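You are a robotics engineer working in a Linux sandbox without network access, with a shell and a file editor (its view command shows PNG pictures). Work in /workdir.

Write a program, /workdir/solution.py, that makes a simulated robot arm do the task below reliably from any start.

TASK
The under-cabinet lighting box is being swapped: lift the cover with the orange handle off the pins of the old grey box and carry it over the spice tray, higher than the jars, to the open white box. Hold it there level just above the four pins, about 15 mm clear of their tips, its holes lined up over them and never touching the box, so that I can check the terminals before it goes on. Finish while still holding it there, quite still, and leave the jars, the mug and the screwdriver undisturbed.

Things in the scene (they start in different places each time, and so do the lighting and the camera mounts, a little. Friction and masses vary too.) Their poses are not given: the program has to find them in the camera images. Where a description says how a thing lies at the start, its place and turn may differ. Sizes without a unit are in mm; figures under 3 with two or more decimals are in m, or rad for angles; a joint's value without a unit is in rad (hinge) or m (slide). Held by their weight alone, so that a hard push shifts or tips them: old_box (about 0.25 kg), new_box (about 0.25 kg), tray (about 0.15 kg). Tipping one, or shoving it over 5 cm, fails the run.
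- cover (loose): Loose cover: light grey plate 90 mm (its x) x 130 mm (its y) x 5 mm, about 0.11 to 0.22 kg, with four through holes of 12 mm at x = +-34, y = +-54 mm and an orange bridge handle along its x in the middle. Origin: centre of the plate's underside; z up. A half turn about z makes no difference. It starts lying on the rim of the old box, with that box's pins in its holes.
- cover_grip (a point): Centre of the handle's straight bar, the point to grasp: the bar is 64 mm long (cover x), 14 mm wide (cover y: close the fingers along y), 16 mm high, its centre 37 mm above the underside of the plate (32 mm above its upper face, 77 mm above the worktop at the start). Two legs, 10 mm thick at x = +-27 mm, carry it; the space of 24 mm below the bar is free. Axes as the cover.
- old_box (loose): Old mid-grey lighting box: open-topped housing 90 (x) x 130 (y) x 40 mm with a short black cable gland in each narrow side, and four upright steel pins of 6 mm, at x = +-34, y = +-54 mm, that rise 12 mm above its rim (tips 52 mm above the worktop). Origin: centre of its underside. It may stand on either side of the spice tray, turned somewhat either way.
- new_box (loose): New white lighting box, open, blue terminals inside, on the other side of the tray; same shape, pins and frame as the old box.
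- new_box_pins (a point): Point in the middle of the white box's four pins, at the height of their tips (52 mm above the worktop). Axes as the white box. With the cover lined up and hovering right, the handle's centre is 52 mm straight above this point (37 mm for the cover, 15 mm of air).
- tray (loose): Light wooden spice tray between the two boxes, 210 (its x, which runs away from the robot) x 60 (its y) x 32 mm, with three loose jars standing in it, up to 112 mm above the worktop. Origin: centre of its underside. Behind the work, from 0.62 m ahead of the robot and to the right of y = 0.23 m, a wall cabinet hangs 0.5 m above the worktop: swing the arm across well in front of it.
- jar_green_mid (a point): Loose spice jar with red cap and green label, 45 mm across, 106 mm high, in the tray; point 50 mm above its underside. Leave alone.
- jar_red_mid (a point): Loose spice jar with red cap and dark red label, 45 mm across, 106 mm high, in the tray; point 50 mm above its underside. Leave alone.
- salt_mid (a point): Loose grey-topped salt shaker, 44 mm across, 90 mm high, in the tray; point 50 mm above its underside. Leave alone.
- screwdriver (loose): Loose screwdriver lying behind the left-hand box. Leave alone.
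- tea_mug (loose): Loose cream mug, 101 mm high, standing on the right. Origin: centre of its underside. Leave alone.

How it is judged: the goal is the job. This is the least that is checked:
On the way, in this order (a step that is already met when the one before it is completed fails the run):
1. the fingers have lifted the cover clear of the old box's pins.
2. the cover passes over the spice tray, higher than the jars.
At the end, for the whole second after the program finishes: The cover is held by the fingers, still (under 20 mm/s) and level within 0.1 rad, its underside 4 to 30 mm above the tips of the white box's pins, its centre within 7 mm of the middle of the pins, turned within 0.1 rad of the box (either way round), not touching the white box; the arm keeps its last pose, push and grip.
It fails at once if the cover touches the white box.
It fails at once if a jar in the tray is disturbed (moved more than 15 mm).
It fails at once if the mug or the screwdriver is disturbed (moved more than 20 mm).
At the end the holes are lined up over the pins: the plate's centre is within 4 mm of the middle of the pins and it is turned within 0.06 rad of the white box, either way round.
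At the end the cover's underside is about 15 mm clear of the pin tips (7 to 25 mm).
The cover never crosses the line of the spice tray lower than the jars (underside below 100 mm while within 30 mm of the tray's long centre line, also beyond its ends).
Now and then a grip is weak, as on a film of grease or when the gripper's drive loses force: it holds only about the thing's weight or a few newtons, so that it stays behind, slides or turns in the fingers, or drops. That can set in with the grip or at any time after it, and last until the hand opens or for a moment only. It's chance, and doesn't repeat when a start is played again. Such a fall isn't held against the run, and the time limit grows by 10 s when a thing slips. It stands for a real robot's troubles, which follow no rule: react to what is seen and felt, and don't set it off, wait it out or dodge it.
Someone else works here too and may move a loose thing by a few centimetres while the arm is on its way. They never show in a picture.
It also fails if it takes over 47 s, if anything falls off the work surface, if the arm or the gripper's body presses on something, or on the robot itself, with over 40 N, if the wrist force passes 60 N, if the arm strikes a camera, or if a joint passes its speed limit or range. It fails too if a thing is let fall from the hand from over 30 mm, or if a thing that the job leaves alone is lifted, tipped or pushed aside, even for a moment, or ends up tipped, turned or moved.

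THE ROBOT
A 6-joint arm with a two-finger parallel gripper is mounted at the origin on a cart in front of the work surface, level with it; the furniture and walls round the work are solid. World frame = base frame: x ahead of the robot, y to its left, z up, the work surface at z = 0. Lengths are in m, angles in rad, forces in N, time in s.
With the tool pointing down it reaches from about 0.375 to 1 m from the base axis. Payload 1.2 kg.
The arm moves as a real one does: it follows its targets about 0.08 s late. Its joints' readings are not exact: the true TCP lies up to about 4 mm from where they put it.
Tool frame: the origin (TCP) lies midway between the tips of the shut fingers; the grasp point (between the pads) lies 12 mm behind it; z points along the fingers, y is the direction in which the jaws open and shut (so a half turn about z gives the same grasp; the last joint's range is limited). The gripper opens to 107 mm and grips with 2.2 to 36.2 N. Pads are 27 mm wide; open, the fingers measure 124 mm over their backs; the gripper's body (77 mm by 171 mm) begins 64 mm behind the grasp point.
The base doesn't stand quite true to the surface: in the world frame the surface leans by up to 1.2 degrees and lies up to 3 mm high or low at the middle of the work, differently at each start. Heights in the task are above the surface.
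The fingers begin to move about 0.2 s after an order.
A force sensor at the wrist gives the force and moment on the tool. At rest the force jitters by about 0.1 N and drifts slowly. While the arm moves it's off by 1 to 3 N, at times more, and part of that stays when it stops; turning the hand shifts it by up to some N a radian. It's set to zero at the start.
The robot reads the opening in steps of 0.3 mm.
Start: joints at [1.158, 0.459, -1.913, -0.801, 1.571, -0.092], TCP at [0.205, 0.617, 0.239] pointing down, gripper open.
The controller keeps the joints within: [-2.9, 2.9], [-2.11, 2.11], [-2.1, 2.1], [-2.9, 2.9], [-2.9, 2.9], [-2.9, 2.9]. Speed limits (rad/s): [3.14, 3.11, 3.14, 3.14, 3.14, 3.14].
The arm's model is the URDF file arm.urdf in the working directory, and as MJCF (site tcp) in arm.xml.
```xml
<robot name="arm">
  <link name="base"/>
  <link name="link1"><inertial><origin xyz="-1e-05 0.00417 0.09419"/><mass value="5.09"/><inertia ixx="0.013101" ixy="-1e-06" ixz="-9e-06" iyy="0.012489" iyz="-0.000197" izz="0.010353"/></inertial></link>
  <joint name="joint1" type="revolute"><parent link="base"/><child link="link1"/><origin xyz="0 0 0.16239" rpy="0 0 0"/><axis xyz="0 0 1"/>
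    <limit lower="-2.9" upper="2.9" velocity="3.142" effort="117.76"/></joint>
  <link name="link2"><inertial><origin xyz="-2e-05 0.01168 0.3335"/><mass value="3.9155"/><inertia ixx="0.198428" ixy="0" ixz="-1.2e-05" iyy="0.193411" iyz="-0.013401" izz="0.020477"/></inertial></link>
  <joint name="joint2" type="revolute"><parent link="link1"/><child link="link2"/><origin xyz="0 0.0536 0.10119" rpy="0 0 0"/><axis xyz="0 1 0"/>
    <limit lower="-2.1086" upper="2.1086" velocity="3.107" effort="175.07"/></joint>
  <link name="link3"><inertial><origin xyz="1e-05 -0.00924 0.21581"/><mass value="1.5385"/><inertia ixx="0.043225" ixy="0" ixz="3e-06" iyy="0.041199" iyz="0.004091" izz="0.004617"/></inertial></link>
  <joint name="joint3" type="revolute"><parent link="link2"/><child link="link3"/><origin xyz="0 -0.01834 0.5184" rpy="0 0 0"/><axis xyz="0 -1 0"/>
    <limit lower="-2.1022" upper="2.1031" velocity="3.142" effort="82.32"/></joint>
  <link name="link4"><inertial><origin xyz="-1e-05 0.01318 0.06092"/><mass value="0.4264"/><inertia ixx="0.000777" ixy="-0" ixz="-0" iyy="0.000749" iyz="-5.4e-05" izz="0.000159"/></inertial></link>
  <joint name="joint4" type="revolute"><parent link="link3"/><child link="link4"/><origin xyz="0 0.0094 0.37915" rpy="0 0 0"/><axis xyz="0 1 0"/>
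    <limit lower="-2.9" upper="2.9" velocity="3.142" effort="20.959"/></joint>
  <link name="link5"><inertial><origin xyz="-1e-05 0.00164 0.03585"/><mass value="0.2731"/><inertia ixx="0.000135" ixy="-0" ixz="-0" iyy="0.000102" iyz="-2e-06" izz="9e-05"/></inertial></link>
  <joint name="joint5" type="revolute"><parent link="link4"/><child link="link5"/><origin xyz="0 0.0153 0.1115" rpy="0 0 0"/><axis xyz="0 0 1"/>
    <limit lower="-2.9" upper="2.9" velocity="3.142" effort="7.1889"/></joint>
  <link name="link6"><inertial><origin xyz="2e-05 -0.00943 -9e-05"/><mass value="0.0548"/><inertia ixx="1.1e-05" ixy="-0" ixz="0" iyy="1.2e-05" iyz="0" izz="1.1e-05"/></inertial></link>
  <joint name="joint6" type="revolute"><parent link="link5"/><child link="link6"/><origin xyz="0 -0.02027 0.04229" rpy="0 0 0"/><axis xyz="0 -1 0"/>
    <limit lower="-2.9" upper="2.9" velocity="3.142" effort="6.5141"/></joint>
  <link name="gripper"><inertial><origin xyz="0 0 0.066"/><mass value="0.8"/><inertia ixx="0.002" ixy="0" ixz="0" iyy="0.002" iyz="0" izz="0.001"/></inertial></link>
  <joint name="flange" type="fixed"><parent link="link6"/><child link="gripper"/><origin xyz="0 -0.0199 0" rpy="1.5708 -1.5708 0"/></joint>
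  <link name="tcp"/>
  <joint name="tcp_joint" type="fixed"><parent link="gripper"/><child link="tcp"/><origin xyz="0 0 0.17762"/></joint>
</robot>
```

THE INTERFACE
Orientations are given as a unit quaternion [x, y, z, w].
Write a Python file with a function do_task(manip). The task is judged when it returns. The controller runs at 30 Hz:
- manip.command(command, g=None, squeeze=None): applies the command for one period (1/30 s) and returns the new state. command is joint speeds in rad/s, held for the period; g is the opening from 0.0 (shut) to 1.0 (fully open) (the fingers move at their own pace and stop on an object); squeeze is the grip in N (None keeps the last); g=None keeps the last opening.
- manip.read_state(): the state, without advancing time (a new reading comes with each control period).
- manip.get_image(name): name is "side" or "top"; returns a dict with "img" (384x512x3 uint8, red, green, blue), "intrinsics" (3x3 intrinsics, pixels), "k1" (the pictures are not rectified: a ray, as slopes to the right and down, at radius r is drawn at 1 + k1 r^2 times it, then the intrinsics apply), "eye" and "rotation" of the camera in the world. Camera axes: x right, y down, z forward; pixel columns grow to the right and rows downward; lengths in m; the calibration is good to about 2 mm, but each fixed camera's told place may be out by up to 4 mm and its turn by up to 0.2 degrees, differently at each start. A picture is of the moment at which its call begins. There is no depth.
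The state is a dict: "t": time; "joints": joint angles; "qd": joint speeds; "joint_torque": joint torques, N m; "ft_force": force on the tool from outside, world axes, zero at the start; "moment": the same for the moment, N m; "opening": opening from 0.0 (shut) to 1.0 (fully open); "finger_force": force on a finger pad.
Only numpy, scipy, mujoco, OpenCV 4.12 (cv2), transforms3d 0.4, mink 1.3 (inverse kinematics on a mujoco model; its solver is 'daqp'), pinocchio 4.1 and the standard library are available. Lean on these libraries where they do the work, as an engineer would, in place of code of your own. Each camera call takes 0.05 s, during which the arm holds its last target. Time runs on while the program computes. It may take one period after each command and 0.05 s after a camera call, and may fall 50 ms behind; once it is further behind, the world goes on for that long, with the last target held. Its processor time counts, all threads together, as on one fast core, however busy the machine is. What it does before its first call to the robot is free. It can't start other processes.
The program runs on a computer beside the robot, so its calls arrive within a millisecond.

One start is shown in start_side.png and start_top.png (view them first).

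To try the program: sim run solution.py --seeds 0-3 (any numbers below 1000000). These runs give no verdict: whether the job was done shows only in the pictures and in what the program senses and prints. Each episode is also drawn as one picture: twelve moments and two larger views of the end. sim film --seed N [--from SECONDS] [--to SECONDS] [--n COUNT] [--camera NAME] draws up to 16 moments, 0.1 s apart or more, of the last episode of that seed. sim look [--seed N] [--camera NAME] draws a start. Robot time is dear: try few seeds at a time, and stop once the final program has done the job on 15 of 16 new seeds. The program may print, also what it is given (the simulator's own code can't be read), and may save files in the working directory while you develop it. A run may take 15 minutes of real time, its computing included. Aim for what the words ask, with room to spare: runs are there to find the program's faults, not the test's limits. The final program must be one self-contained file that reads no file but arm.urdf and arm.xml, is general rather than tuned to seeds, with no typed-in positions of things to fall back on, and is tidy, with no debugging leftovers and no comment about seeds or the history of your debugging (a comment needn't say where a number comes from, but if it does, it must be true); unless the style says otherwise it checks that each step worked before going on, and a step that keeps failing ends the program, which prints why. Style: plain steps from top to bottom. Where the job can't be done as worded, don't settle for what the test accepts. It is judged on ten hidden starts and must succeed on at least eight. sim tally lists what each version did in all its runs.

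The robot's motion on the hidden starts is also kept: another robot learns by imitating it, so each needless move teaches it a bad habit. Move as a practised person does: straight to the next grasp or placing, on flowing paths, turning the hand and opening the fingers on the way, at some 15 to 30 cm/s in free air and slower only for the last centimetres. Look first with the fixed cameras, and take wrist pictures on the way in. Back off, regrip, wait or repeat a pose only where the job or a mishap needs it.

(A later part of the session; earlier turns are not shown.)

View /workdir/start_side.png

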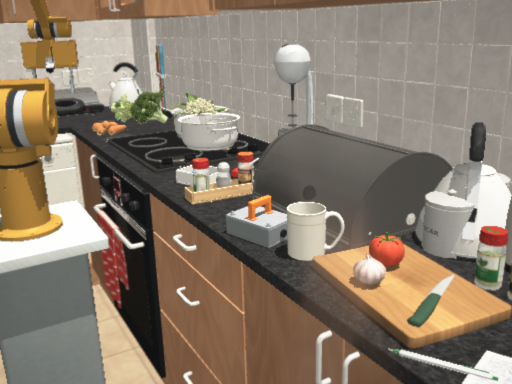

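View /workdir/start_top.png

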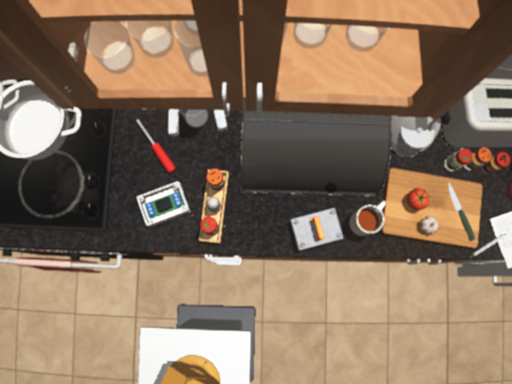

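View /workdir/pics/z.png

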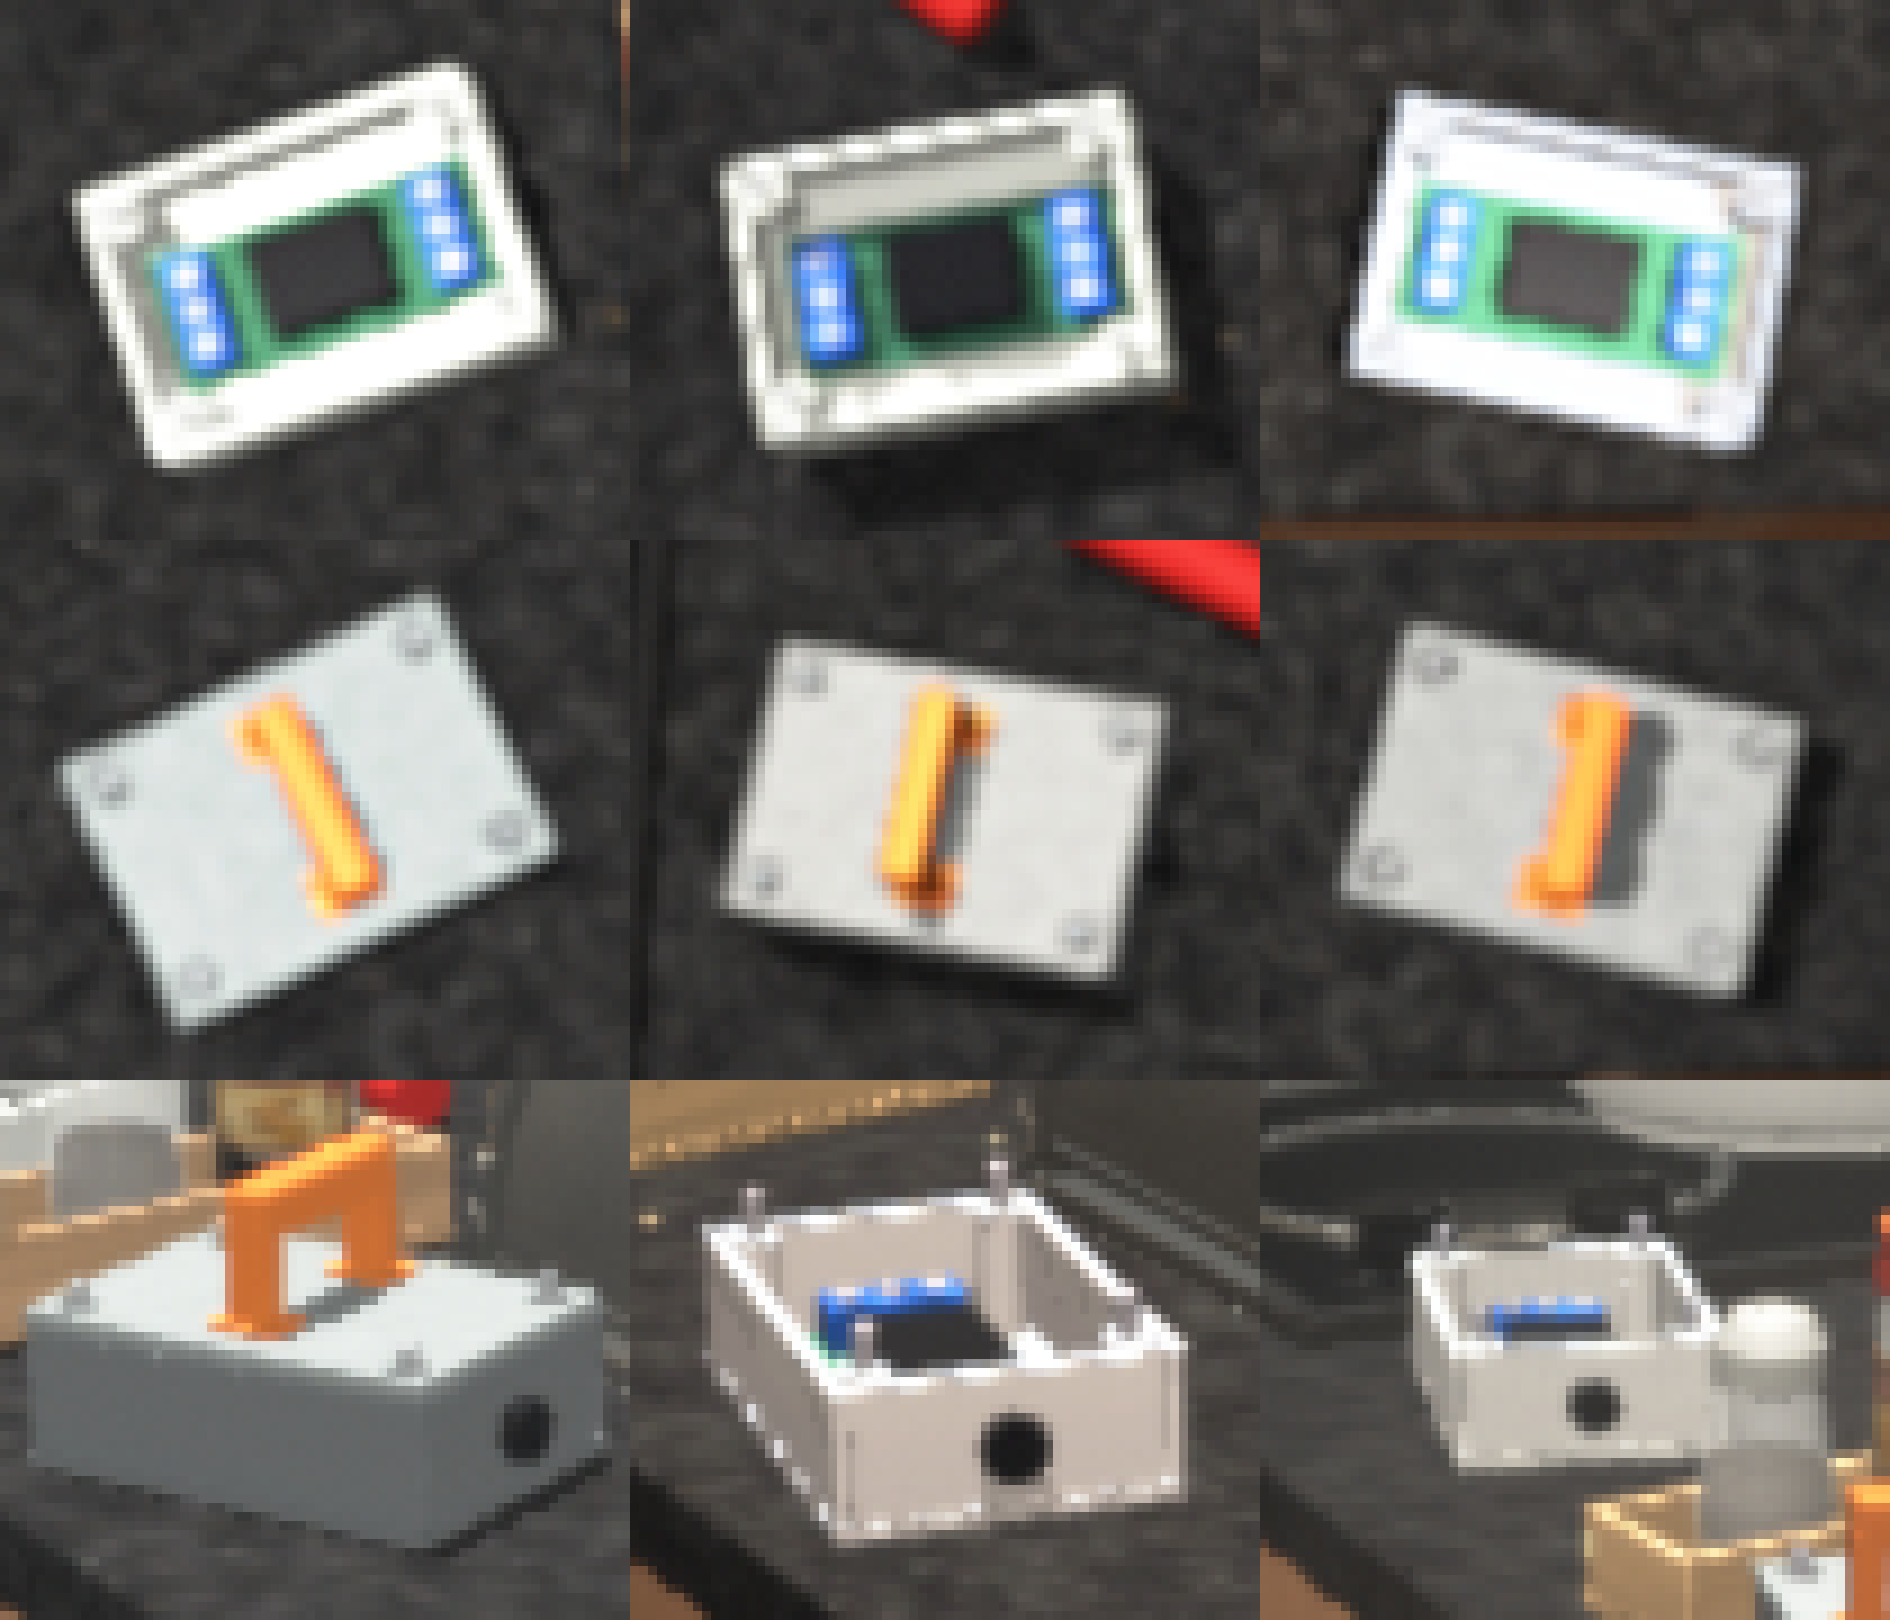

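```bash
cd /workdir; mkdir -p rec; cat > rough.py <<'E'
import pickle, numpy as np, cv2, mujoco
from scipy.spatial.transform import Rotation as Rot
m=mujoco.MjModel.from_xml_path('arm.xml'); d=mujoco.MjData(m)
def fk(q):
    d.qpos[:]=q; mujoco.mj_kinematics(m,d); mujoco.mj_comPos(m,d)
    return d.site_xpos[0].copy(), d.site_xmat[0].reshape(3,3).copy()
def ik(q,p,R):
    q=q.copy()
    for _ in range(8):
        a,B=fk(q); J=np.zeros((6,6)); mujoco.mj_jacSite(m,d,J[:3],J[3:],0)
        q+=np.linalg.solve(J,np.r_[p-a,Rot.from_matrix(R@B.T).as_rotvec()])
    return q
def proj(s,P):
    c=(P-s['eye'])@Rot.from_quat(s['rotation']).as_matrix()
    u=c[...,:2]/c[...,2:]; u=u*(1+s['k1']*(u**2).sum(-1,keepdims=True))
    K=s['intrinsics']; return u*K[0,0]+K[:2,2]
def find(s):
    X,Y=np.meshgrid(np.arange(.3,.7,.002),np.arange(-.5,.4,.002),indexing='ij')
    uv=proj(s,np.dstack([X,Y,0*X+.043])).astype(np.float32)
    im=cv2.remap(s['img'],uv,None,cv2.INTER_LINEAR).astype(int)
    mask=(im.max(-1)>125).astype(np.uint8); out={}
    for c in cv2.findContours(mask,cv2.RETR_EXTERNAL,cv2.CHAIN_APPROX_NONE)[0]:
        (cx,cy),(w,h),a=cv2.minAreaRect(c)
        if abs(min(w,h)-46)<7 and abs(max(w,h)-66)<7 and cv2.contourArea(c)>.85*w*h:
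            f=cv2.drawContours(mask*0,[c],0,1,-1)>0
            a=np.radians(a if w<h else a+90); yaw=np.arctan(np.cos(a)/(np.sin(a)+1e-9))
            blue=((im[f][:,2]-im[f][:,0])>70).sum()
            out['box' if blue>30 else 'cover']=np.array([.3+cy*.002,-.5+cx*.002,yaw])
    return out
def do_task(manip):
    log=[];st=[]
    def snap(tag):
        for n in('top','side'):
            s=manip.read_state(); i=manip.get_image(n); log.append((tag,n,s,i))
    snap('start'); o=find(log[0][3]); print(o)
    q=np.array(manip.read_state()['joints']); p,R=fk(q); print(R)
    cur=[q,np.r_[p,np.arctan2(R[1,0],R[0,0])]]
    def go(t,T,g=None):
        a=cur[1];n=int(T*30)
        for i in range(1,n+1):
            u=i/n;u=u**3*(10-15*u+6*u*u);x=a+(t-a)*u
            qn=ik(cur[0],x[:3],(Rot.from_euler('z',x[3])*Rot.from_euler('x',np.pi)).as_matrix())
            s=manip.command((qn-cur[0])*30,g,30);cur[0]=qn; st.append((qn,s))
        cur[1]=np.array(t)
    c,b=o['cover'],o['box']
    off=np.round((cur[1][3]-1.0-c[2])/np.pi)*np.pi; print(cur[1],off)
    W=lambda c,z:np.array([c[0],c[1],z,c[2]+off])
    def wait(T,g=None): go(cur[1],T,g)
    go(W(c,.2),3,.5);wait(.3);snap('above')
    go(W(c,.12),1);wait(.3);snap('pre')
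    go(W(c,.066),1);wait(.3);snap('at');wait(1,0);snap('closed')
    go(W(c,.09),1);wait(.3);snap('lift1')
    go(W(c,.18),1);wait(.3);snap('lift')
    go(W((c+b)/2,.18),1.5);wait(.3);snap('mid')
    go(W(b,.18),1.5);wait(.3);snap('over')
    go(W(b,.094),1.5);wait(.5);snap('end')
    print(cur[0])
    pickle.dump((log,st),open('rec/r%d.pkl'%int(log[0][3]['eye'][0]*1e6),'wb'))
if __name__=='__main__':
    import glob
    for f in sorted(glob.glob('data/*.pkl')): print(find(pickle.load(open(f,'rb'))['top']))
E
python rough.py; sim run rough.py --seeds 0-1; ls rec pics
```

```text
{'cover': array([0.49277357, 0.08520758, 0.50709849]), 'box': array([ 0.44410641, -0.22056342, -0.07393903])}
{'box': array([0.4967354 , 0.11508307, 0.33929258]), 'cover': array([ 0.46184396, -0.19867493,  0.44751999])}
{'cover': array([ 0.48980524,  0.10932495, -0.11575922]), 'box': array([ 0.45386053, -0.33264096, -0.27300873])}
{'box': array([ 0.52354565,  0.16809601, -0.36083679]), 'cover': array([ 0.45597424, -0.30050465, -0.28473044])}
{'box': array([0.51065387, 0.09073083, 0.1973955 ]), 'cover': array([ 0.43619635, -0.24417427,  0.33787818])}
{'cover': array([0.50018523, 0.13935431, 0.15101535]), 'box': array([ 0.44220274, -0.26792603, -0.21687359])}
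{'cover': array([ 0.458216  , -0.20268799,  0.17985352]), 'box': array([ 0.44801877,  0.16467365, -0.10768985])}
{'cover': array([ 0.52055634,  0.09084418, -0.27300873]), 'box': array([ 0.46529413, -0.29782352, -0.24497868])}
{'cover': array([ 0.55872974,  0.16637836, -0.16514868]), 'box': array([ 0.46535295, -0.29958823, -0.24497868])}
{'cover': array([ 0.44957687, -0.31812358,  0.18919895]), 'box': array([ 0.44473172,  0.10741461, -0.13432143])}
{'cover': array([ 0.47999536, -0.21682678, -0.17073521]), 'box': array([ 0.47448492,  0.11910687, -0.10487694])}
{'box': array([ 0.47792398,  0.168104  , -0.26448836]), 'cover': array([ 0.43458826, -0.20564703, -0.24497868])}
seed 0: stopped at 1.99 s: the arm or the gripper's body pressed on something with over 40 N (gripper body/arm wrist3 on wall_cab_right_c30) (1.99 s)
  peaks (forces smoothed over 0.04 s; joint_speed as a share of its limit): {'wrist_N': 45.5, 'joint_speed': 0.45}
  printed:
    {'box': array([0.4967354 , 0.11508307, 0.33929258]), 'cover': array([ 0.46184396, -0.19867493,  0.44751999])}
    [[ 3.15320016e-01  9.48985312e-01 -4.07310740e-04]
     [ 9.48984939e-01 -3.15320256e-01 -8.49519493e-04]
     [-9.34614848e-04 -1.18661258e-04 -9.99999556e-01]]
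    [0.20483413 0.61656388 0.23825388 1.25000233] -0.0
seed 1: ran (17.4 s)
  peaks (forces smoothed over 0.04 s; joint_speed as a share of its limit): {'wrist_N': 4.62, 'joint_speed': 0.25}
  printed:
    {'cover': array([0.49277357, 0.08520758, 0.50709849]), 'box': array([ 0.44410641, -0.22056342, -0.07393903])}
    [[ 3.15279443e-01  9.48998783e-01 -4.27346439e-04]
     [ 9.48998368e-01 -3.15279709e-01 -8.96330808e-04]
     [-9.85350507e-04 -1.22956396e-04 -9.99999507e-01]]
    [0.2048224  0.6165487  0.23823558 1.25004507] -0.0
    [-0.58217756  0.60947426 -2.42196055 -1.46064027  1.57079312 -0.5082422 ]
seed 0 drawn, picture: /workdir/pics/film_14_0.png
seed 1 drawn, picture: /workdir/pics/film_14_1.png
2 run
pics:
S.png
T.png
film_14_0.png
film_14_1.png
look_1.png
z.png

rec:
r340095.pkl
```

View /workdir/pics/film_14_1.png

View /workdir/pics/film_14_0.png

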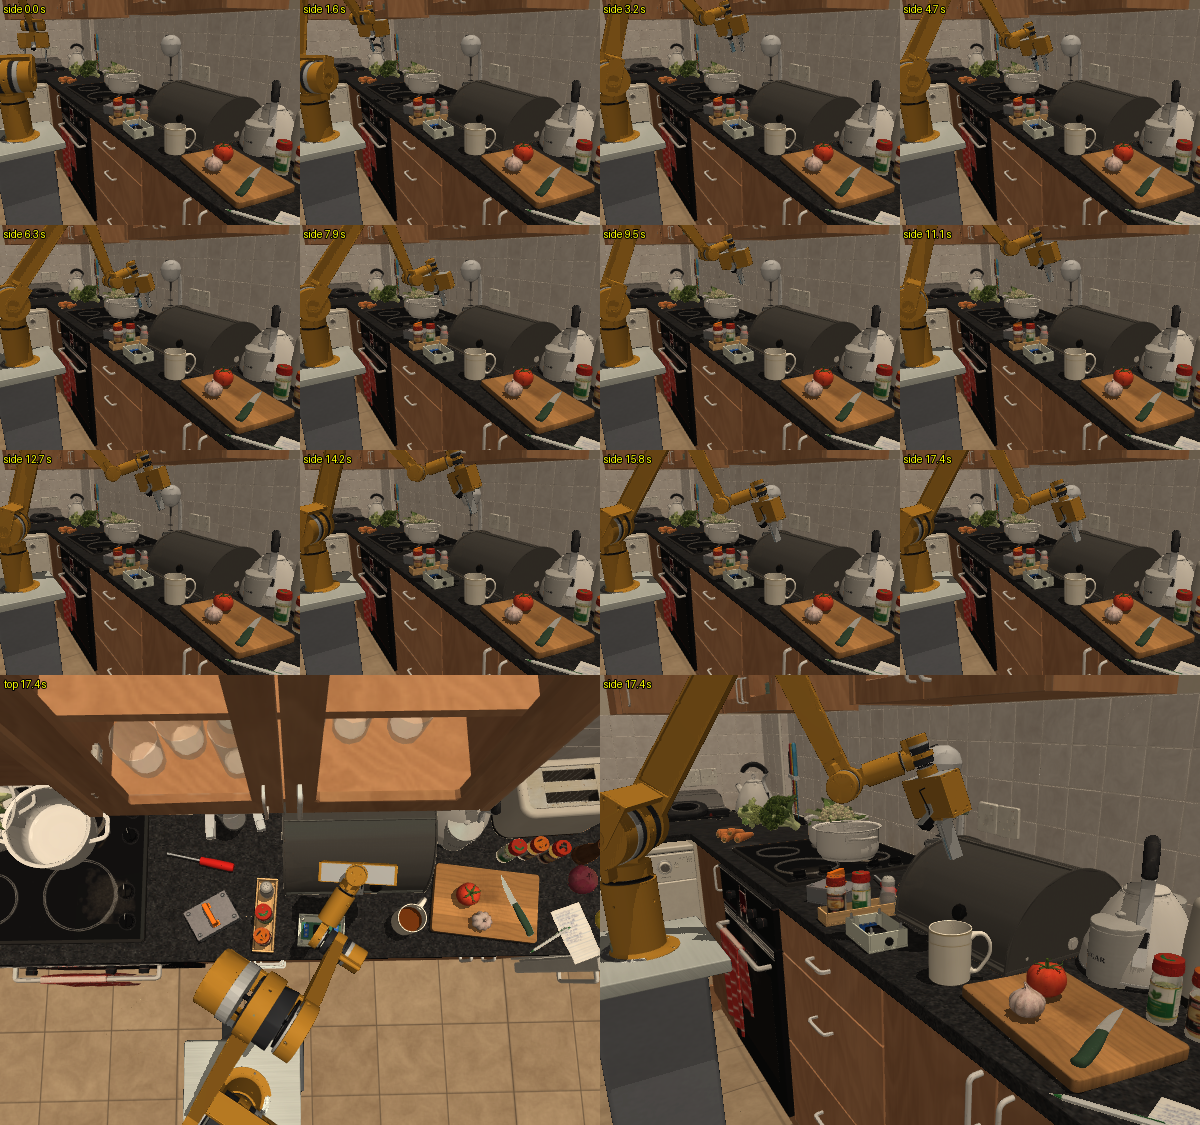

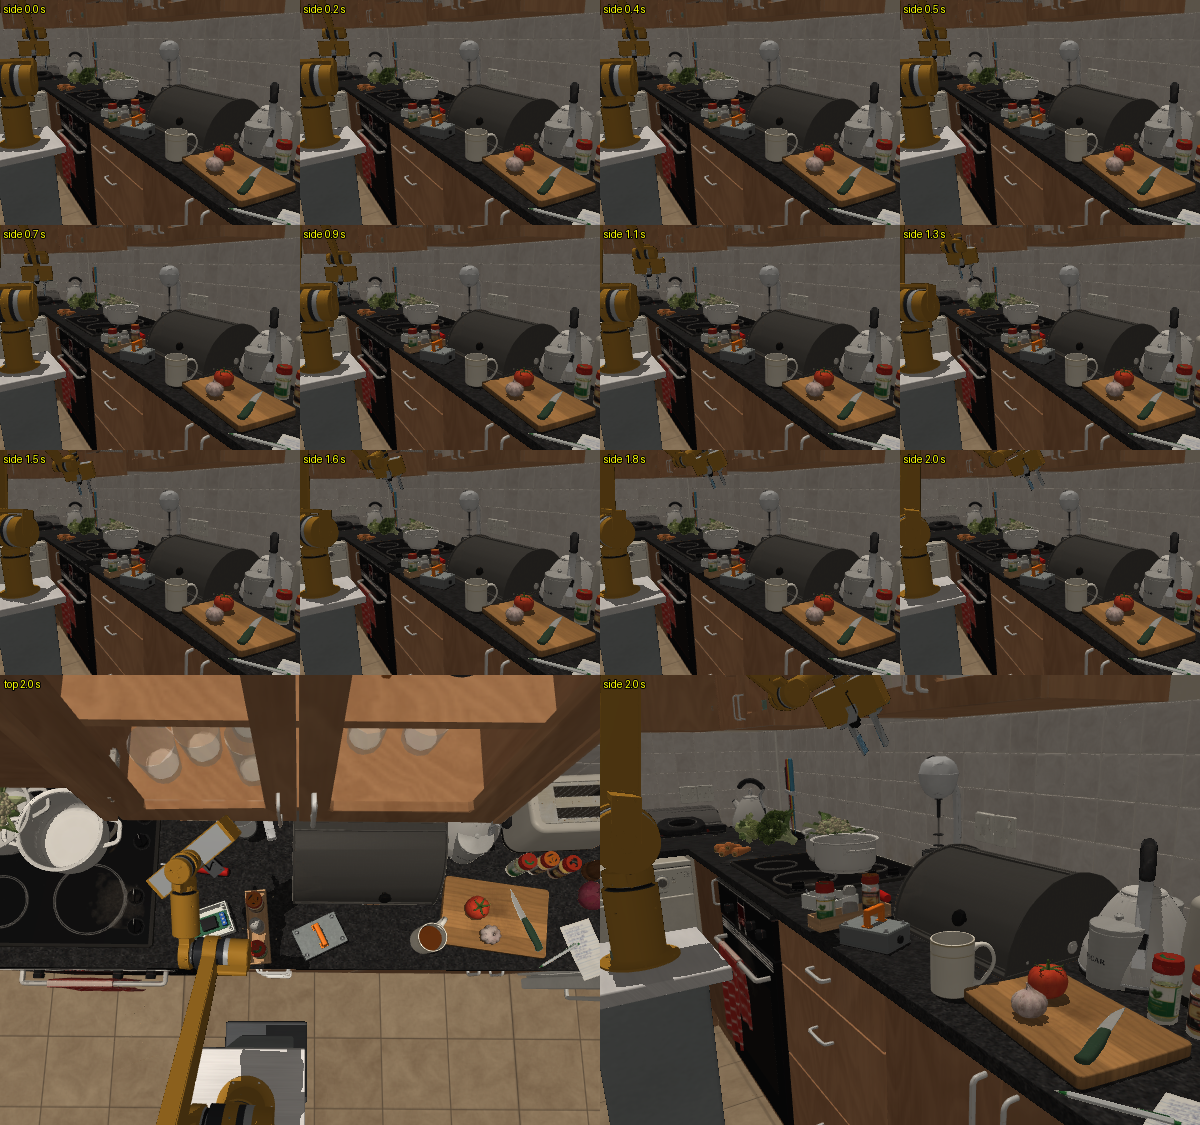

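```bash
cd /workdir; cat > geo.py <<'E'
from rough import *
def ray(s,u,v):
    K=s['intrinsics'];d=(np.array([u,v])-K[:2,2])/K[0,0];r=d.copy()
    for _ in range(20): r=d/(1+s['k1']*r@r)
    return Rot.from_quat(s['rotation']).apply([*r,1])
D=pickle.load(open('data/s01.pkl','rb'))
def at(c,u,v,ax,val):
    s=D[c];r=ray(s,u,v);return (s['eye']+r*(val-s['eye'][ax])/r[ax]).round(3)
cv2.imwrite('pics/z.png',cv2.resize(np.hstack([D['top']['img'],D['side']['img']]),None,fx=2,fy=2,interpolation=cv2.INTER_CUBIC)[...,::-1])
np.set_printoptions(precision=3,suppress=True)
def links(q):
    fk(q); return d.xpos[1:].copy()
for p in [(.45,-.3,.066),(.43,-.2,.066),(.56,.17,.066),(.56,.17,.17),(.52,0,.17),(.48,0,.17),(.44,.09,.066),(.42,0,.2)]:
  for yaw in (0,np.pi):
    az=np.arctan2(p[1],p[0])
    q=ik(np.array([az,.8,-1.6,2.3,-1.57,-az+(np.pi-yaw)]),np.array(p),(Rot.from_euler('z',yaw)*Rot.from_euler('x',np.pi)).as_matrix())
    L=links(q); print(p,yaw,q,'elbow',L[2],'j4',L[3])
E
python geo.py
```

View /workdir/pics/z.png

```text
(0.45, -0.3, 0.066) 0 [-0.699  0.971 -1.403  2.339 -1.571  2.442] elbow [ 0.35  -0.248  0.556] j4 [ 0.558 -0.411  0.284]
(0.45, -0.3, 0.066) 3.141592653589793 [-0.699  0.971 -1.403  2.339 -1.571 -0.699] elbow [ 0.35  -0.248  0.556] j4 [ 0.558 -0.411  0.284]
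(0.43, -0.2, 0.066) 0 [-0.562  0.887 -1.628  2.197 -1.571  2.579] elbow [ 0.359 -0.184  0.591] j4 [ 0.552 -0.295  0.284]
(0.43, -0.2, 0.066) 3.141592653589793 [-0.562  0.887 -1.628  2.197 -1.571 -0.562] elbow [ 0.359 -0.184  0.591] j4 [ 0.552 -0.295  0.284]
(0.56, 0.17, 0.066) 0 [ 0.192  1.036 -1.235  2.442 -1.571  3.334] elbow [0.431 0.12  0.528] j4 [0.714 0.184 0.284]
(0.56, 0.17, 0.066) 3.141592653589793 [ 0.192  1.036 -1.235  2.442 -1.571  0.192] elbow [0.431 0.12  0.528] j4 [0.714 0.184 0.284]
(0.56, 0.17, 0.17) 0 [ 0.192  0.912 -1.194  2.607 -1.571  3.334] elbow [0.396 0.113 0.581] j4 [0.714 0.184 0.388]
(0.56, 0.17, 0.17) 3.141592653589793 [ 0.192  0.912 -1.194  2.607 -1.571  0.192] elbow [0.396 0.113 0.581] j4 [0.714 0.184 0.388]
(0.52, 0, 0.17) 0 [-0.116  0.804 -1.437  2.471 -1.571  3.026] elbow [ 0.375 -0.008  0.623] j4 [ 0.671 -0.033  0.388]
(0.52, 0, 0.17) 3.141592653589793 [-0.116  0.804 -1.437  2.471 -1.571 -0.116] elbow [ 0.375 -0.008  0.623] j4 [ 0.671 -0.033  0.388]
(0.48, 0, 0.17) 0 [-0.125  0.745 -1.571  2.397 -1.571  3.016] elbow [ 0.353 -0.009  0.645] j4 [ 0.631 -0.034  0.388]
(0.48, 0, 0.17) 3.141592653589793 [-0.125  0.745 -1.571  2.397 -1.571 -0.125] elbow [ 0.353 -0.009  0.645] j4 [ 0.631 -0.034  0.388]
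(0.44, 0.09, 0.066) 0 [ 0.068  0.86  -1.707  2.146 -1.571  3.209] elbow [0.389 0.062 0.602] j4 [0.594 0.085 0.284]
(0.44, 0.09, 0.066) 3.141592653589793 [ 0.068  0.86  -1.707  2.146 -1.571  0.068] elbow [0.389 0.062 0.602] j4 [0.594 0.085 0.284]
(0.42, 0, 0.2) 0 [-0.143  0.62  -1.735  2.357 -1.571  2.998] elbow [ 0.303 -0.008  0.686] j4 [ 0.57  -0.037  0.418]
(0.42, 0, 0.2) 3.141592653589793 [-0.143  0.62  -1.735  2.357 -1.571 -0.143] elbow [ 0.303 -0.008  0.686] j4 [ 0.57  -0.037  0.418]
```

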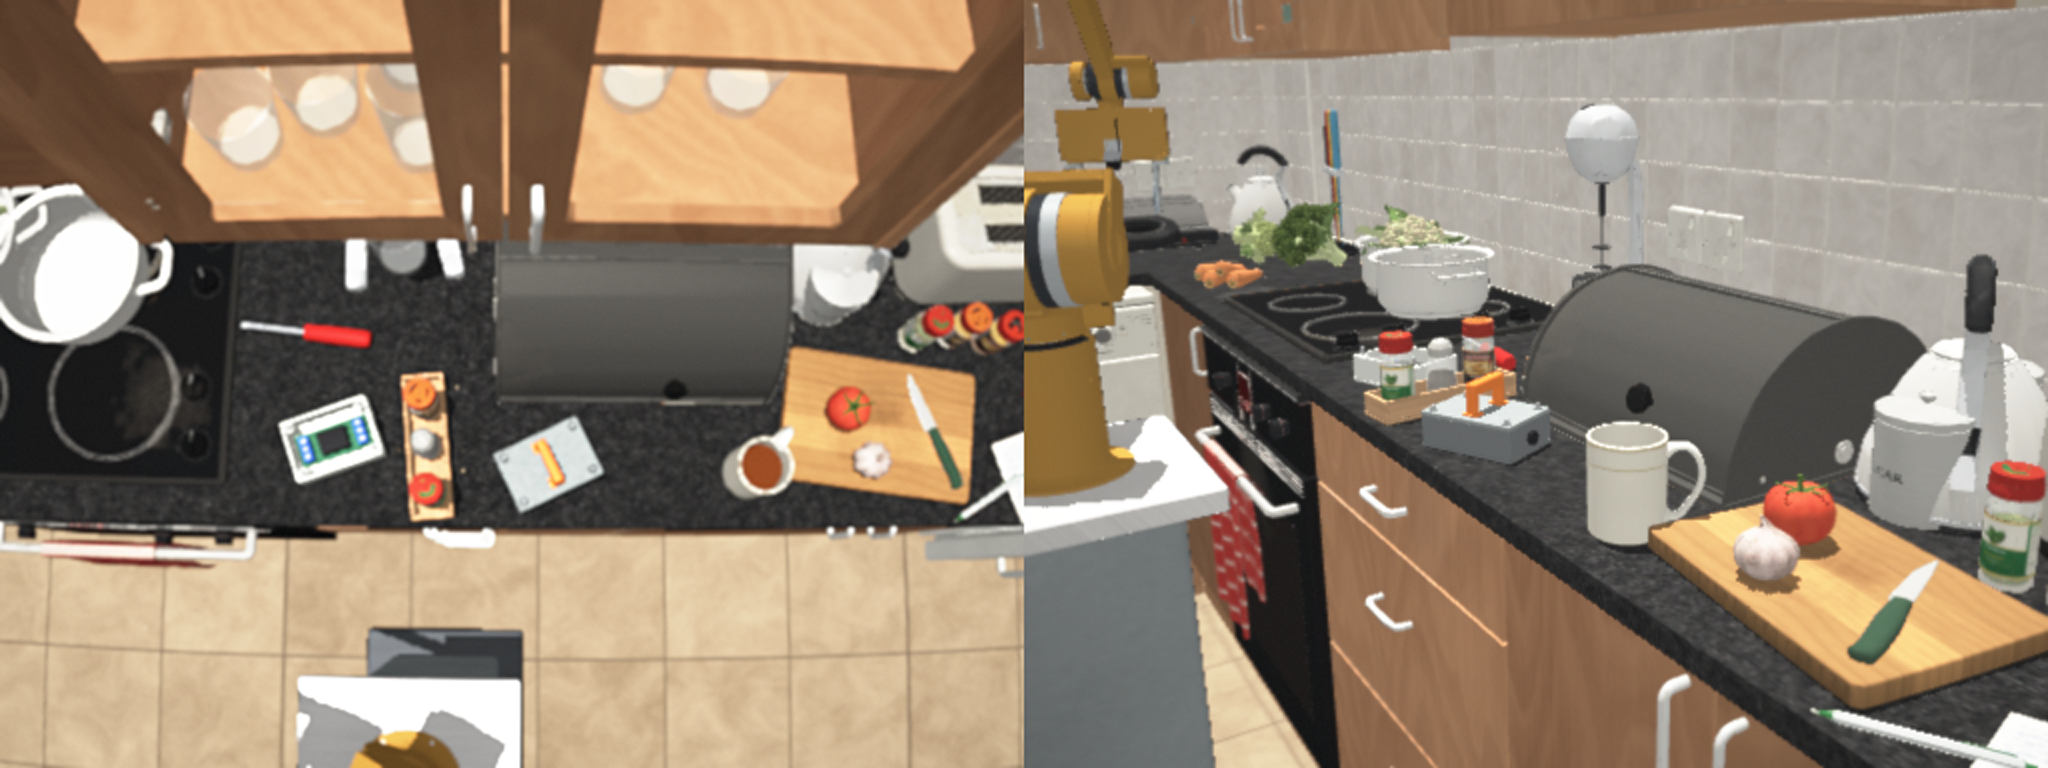

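```bash
cd /workdir; cat >> geo.py <<'E'
print('----')
print('cab edge',at('top',80,120,2,.5),at('top',440,124,2,.5),at('top',250,120,2,.5))
for z in(.53,.56,.6,.65):print('handle',z,at('top',235,124,2,z),at('top',268,124,2,z),at('top',268,94,2,z))
print('mixer cup',at('top',202,127,2,.1),at('top',178,142,2,0.02),'ball',at('side',289,72,1,.03),at('side',270,72,1,.03))
print('bin',at('top',250,200,2,0.02),at('top',385,200,2,0.02),'top',at('side',305,133,1,-.11),'knob',at('top',337,194,2,.07),at('side',307,198,1,-.35))
print('pot',at('top',30,135,2,.12),at('side',205,127,1,.5),at('side',205,156,2,0.01))
print('edge',at('top',250,266,2,0), 'mug',at('top',380,233,2,.1))
E
python geo.py | sed -n '/----/,$p'
```

```text
----
cab edge [0.635 0.207 0.5  ] [ 0.627 -0.521  0.5  ] [ 0.631 -0.138  0.5  ]
handle 0.53 [ 0.612 -0.11   0.53 ] [ 0.612 -0.173  0.53 ] [ 0.673 -0.173  0.53 ]
handle 0.56 [ 0.602 -0.112  0.56 ] [ 0.602 -0.172  0.56 ] [ 0.661 -0.172  0.56 ]
handle 0.6 [ 0.587 -0.114  0.6  ] [ 0.587 -0.171  0.6  ] [ 0.644 -0.172  0.6  ]
handle 0.65 [ 0.57  -0.117  0.65 ] [ 0.57 -0.17  0.65] [ 0.622 -0.171  0.65 ]
mixer cup [0.755 0.008 0.1  ] [0.735 0.09  0.02 ] ball [0.798 0.03  0.338] [0.73  0.03  0.341]
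bin [ 0.557 -0.13   0.02 ] [ 0.558 -0.531  0.02 ] top [ 0.751 -0.11   0.177] knob [ 0.566 -0.379  0.07 ] [ 0.576 -0.35   0.076]
pot [0.732 0.518 0.12 ] [0.737 0.5   0.123] [0.734 0.505 0.01 ]
edge [ 0.365 -0.131  0.   ] mug [ 0.451 -0.491  0.1  ]
```

```bash
cd /workdir; cat > clear.py <<'E'
"""offline clearance model with guessed link shapes"""
import mujoco,numpy as np
x=open('arm.xml').read()
def add(x,joint,g): 
    i=x.index('<joint name="%s"'%joint); return x[:i]+g+x[i:]
x=add(x,'joint2','<geom name="upper" type="capsule" fromto="0 0.02 0 0 0.02 .518" size=".045"/><geom name="elbow" type="cylinder" fromto="0 0.06 .518 0 -.1 .518" size=".06"/>')
x=add(x,'joint3','<geom name="fore" type="capsule" fromto="0 -.005 0 0 -.005 .379" size=".028"/><geom name="m4" type="cylinder" fromto="0 .045 .379 0 -.075 .379" size=".037"/>')
x=add(x,'joint4','<geom name="l4" type="capsule" fromto="0 .015 0 0 .015 .15" size=".028"/>')
x=x.replace('<site name="tcp"','<geom name="body" type="box" pos="0 0 .06" size=".039 .086 .042"/><geom name="fing" type="box" pos="0 0 .14" size=".014 .04 .038"/><site name="tcp"')
x=x.replace('<worldbody>','''<worldbody><geom name="cab" type="box" pos=".82 -.27 .9" size=".2 .5 .4"/><geom name="hand" type="box" pos=".61 -.14 .62" size=".025 .05 .08"/>
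<geom name="mixer" type="capsule" fromto=".79 .01 .34 .79 .05 .34" size=".055"/><geom name="pot" type="cylinder" pos=".73 .51 .07" size=".15 .07"/><geom name="bin" type="cylinder" fromto=".74 -.11 0 .74 -.54 0" size=".185"/>
<geom name="jars" type="box" pos=".5 -.03 .056" size=".13 .05 .056"/><geom name="top" type="box" pos=".7 0 -.05" size=".335 2 .05"/><geom name="mug" type="cylinder" pos=".46 -.47 .05" size=".05 .05"/>''')
m=mujoco.MjModel.from_xml_string(x);d=mujoco.MjData(m)
env=[i for i in range(m.ngeom) if m.geom_bodyid[i]==0];rob=[i for i in range(m.ngeom) if m.geom_bodyid[i]]
def clear(Q,skip=('top',)):
    out={}
    for q in Q:
        d.qpos[:]=q;mujoco.mj_kinematics(m,d)
        for e in env:
            for r in rob:
                v=mujoco.mj_geomDistance(m,d,e,r,.3,None);n=m.geom(e).name
                if v<out.get(n,(9,))[0]: out[n]=(round(v,3),m.geom(r).name)
    return {k:v for k,v in out.items() if v[0]<.1 and k not in skip}
if __name__=='__main__':
    from rough import *
    np.set_printoptions(precision=3,suppress=True,linewidth=150)
    q0=np.array([1.158,0.459,-1.913,-0.801,1.571,-0.092])
    import clear as C
    for p in [(.53,.17,.15),(.44,.09,.15),(.44,-.2,.17),(.45,-.32,.17)]:
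        az=np.arctan2(p[1],p[0])
        q=ik(np.array([az,.8,-1.6,2.3,-1.57,az]),np.array(p),(Rot.from_euler('z',np.pi)*Rot.from_euler('x',np.pi)).as_matrix())
        Q=np.linspace(q0,q,41);P=np.array([fk(a)[0] for a in Q])
        print(p,np.linalg.norm(np.diff(P,axis=0),axis=1).sum(),C.clear(Q));print(P[::4].T)
E
python clear.py
```

```text
(0.53, 0.17, 0.15) 0.8036616052133152 {'cab': (0.038, 'fore'), 'mixer': (0.028, 'm4'), 'pot': (0.079, 'body')}
[[0.205 0.298 0.375 0.444 0.51  0.572 0.62  0.64  0.626 0.582 0.53 ]
 [0.617 0.52  0.424 0.347 0.294 0.26  0.234 0.209 0.186 0.171 0.17 ]
 [0.238 0.206 0.211 0.237 0.262 0.266 0.244 0.201 0.158 0.135 0.15 ]]
(0.44, 0.09, 0.15) 0.8532019003948548 {'cab': (0.078, 'fore'), 'jars': (0.0, 'body')}
[[0.205 0.299 0.372 0.432 0.489 0.54  0.575 0.583 0.555 0.5   0.44 ]
 [0.617 0.505 0.394 0.301 0.234 0.187 0.149 0.117 0.092 0.082 0.09 ]
 [0.238 0.204 0.208 0.233 0.257 0.262 0.24  0.198 0.155 0.133 0.15 ]]
(0.44, -0.2, 0.17) 1.1112681656625978 {'cab': (0.0, 'body'), 'hand': (0.06, 'fore'), 'mixer': (0.098, 'body'), 'bin': (0.028, 'fing'), 'jars': (0.0, 'fing')}
[[ 0.205  0.332  0.422  0.489  0.544  0.588  0.611  0.602  0.56   0.497  0.44 ]
 [ 0.617  0.489  0.35   0.223  0.114  0.019 -0.067 -0.139 -0.188 -0.207 -0.2  ]
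 [ 0.238  0.206  0.212  0.24   0.266  0.272  0.252  0.212  0.171  0.152  0.17 ]]
(0.45, -0.32, 0.17) 1.2365718653223579 {'cab': (0.025, 'fore'), 'hand': (0.036, 'fore'), 'mixer': (0.056, 'body'), 'bin': (0.012, 'fing'), 'jars': (0.0, 'body'), 'mug': (0.088, 'fing')}
[[ 0.205  0.345  0.446  0.52   0.58   0.625  0.647  0.632  0.583  0.513  0.45 ]
 [ 0.617  0.49   0.346  0.21   0.088 -0.025 -0.13  -0.221 -0.285 -0.315 -0.32 ]
 [ 0.238  0.207  0.214  0.242  0.268  0.275  0.255  0.214  0.173  0.152  0.17 ]]
```

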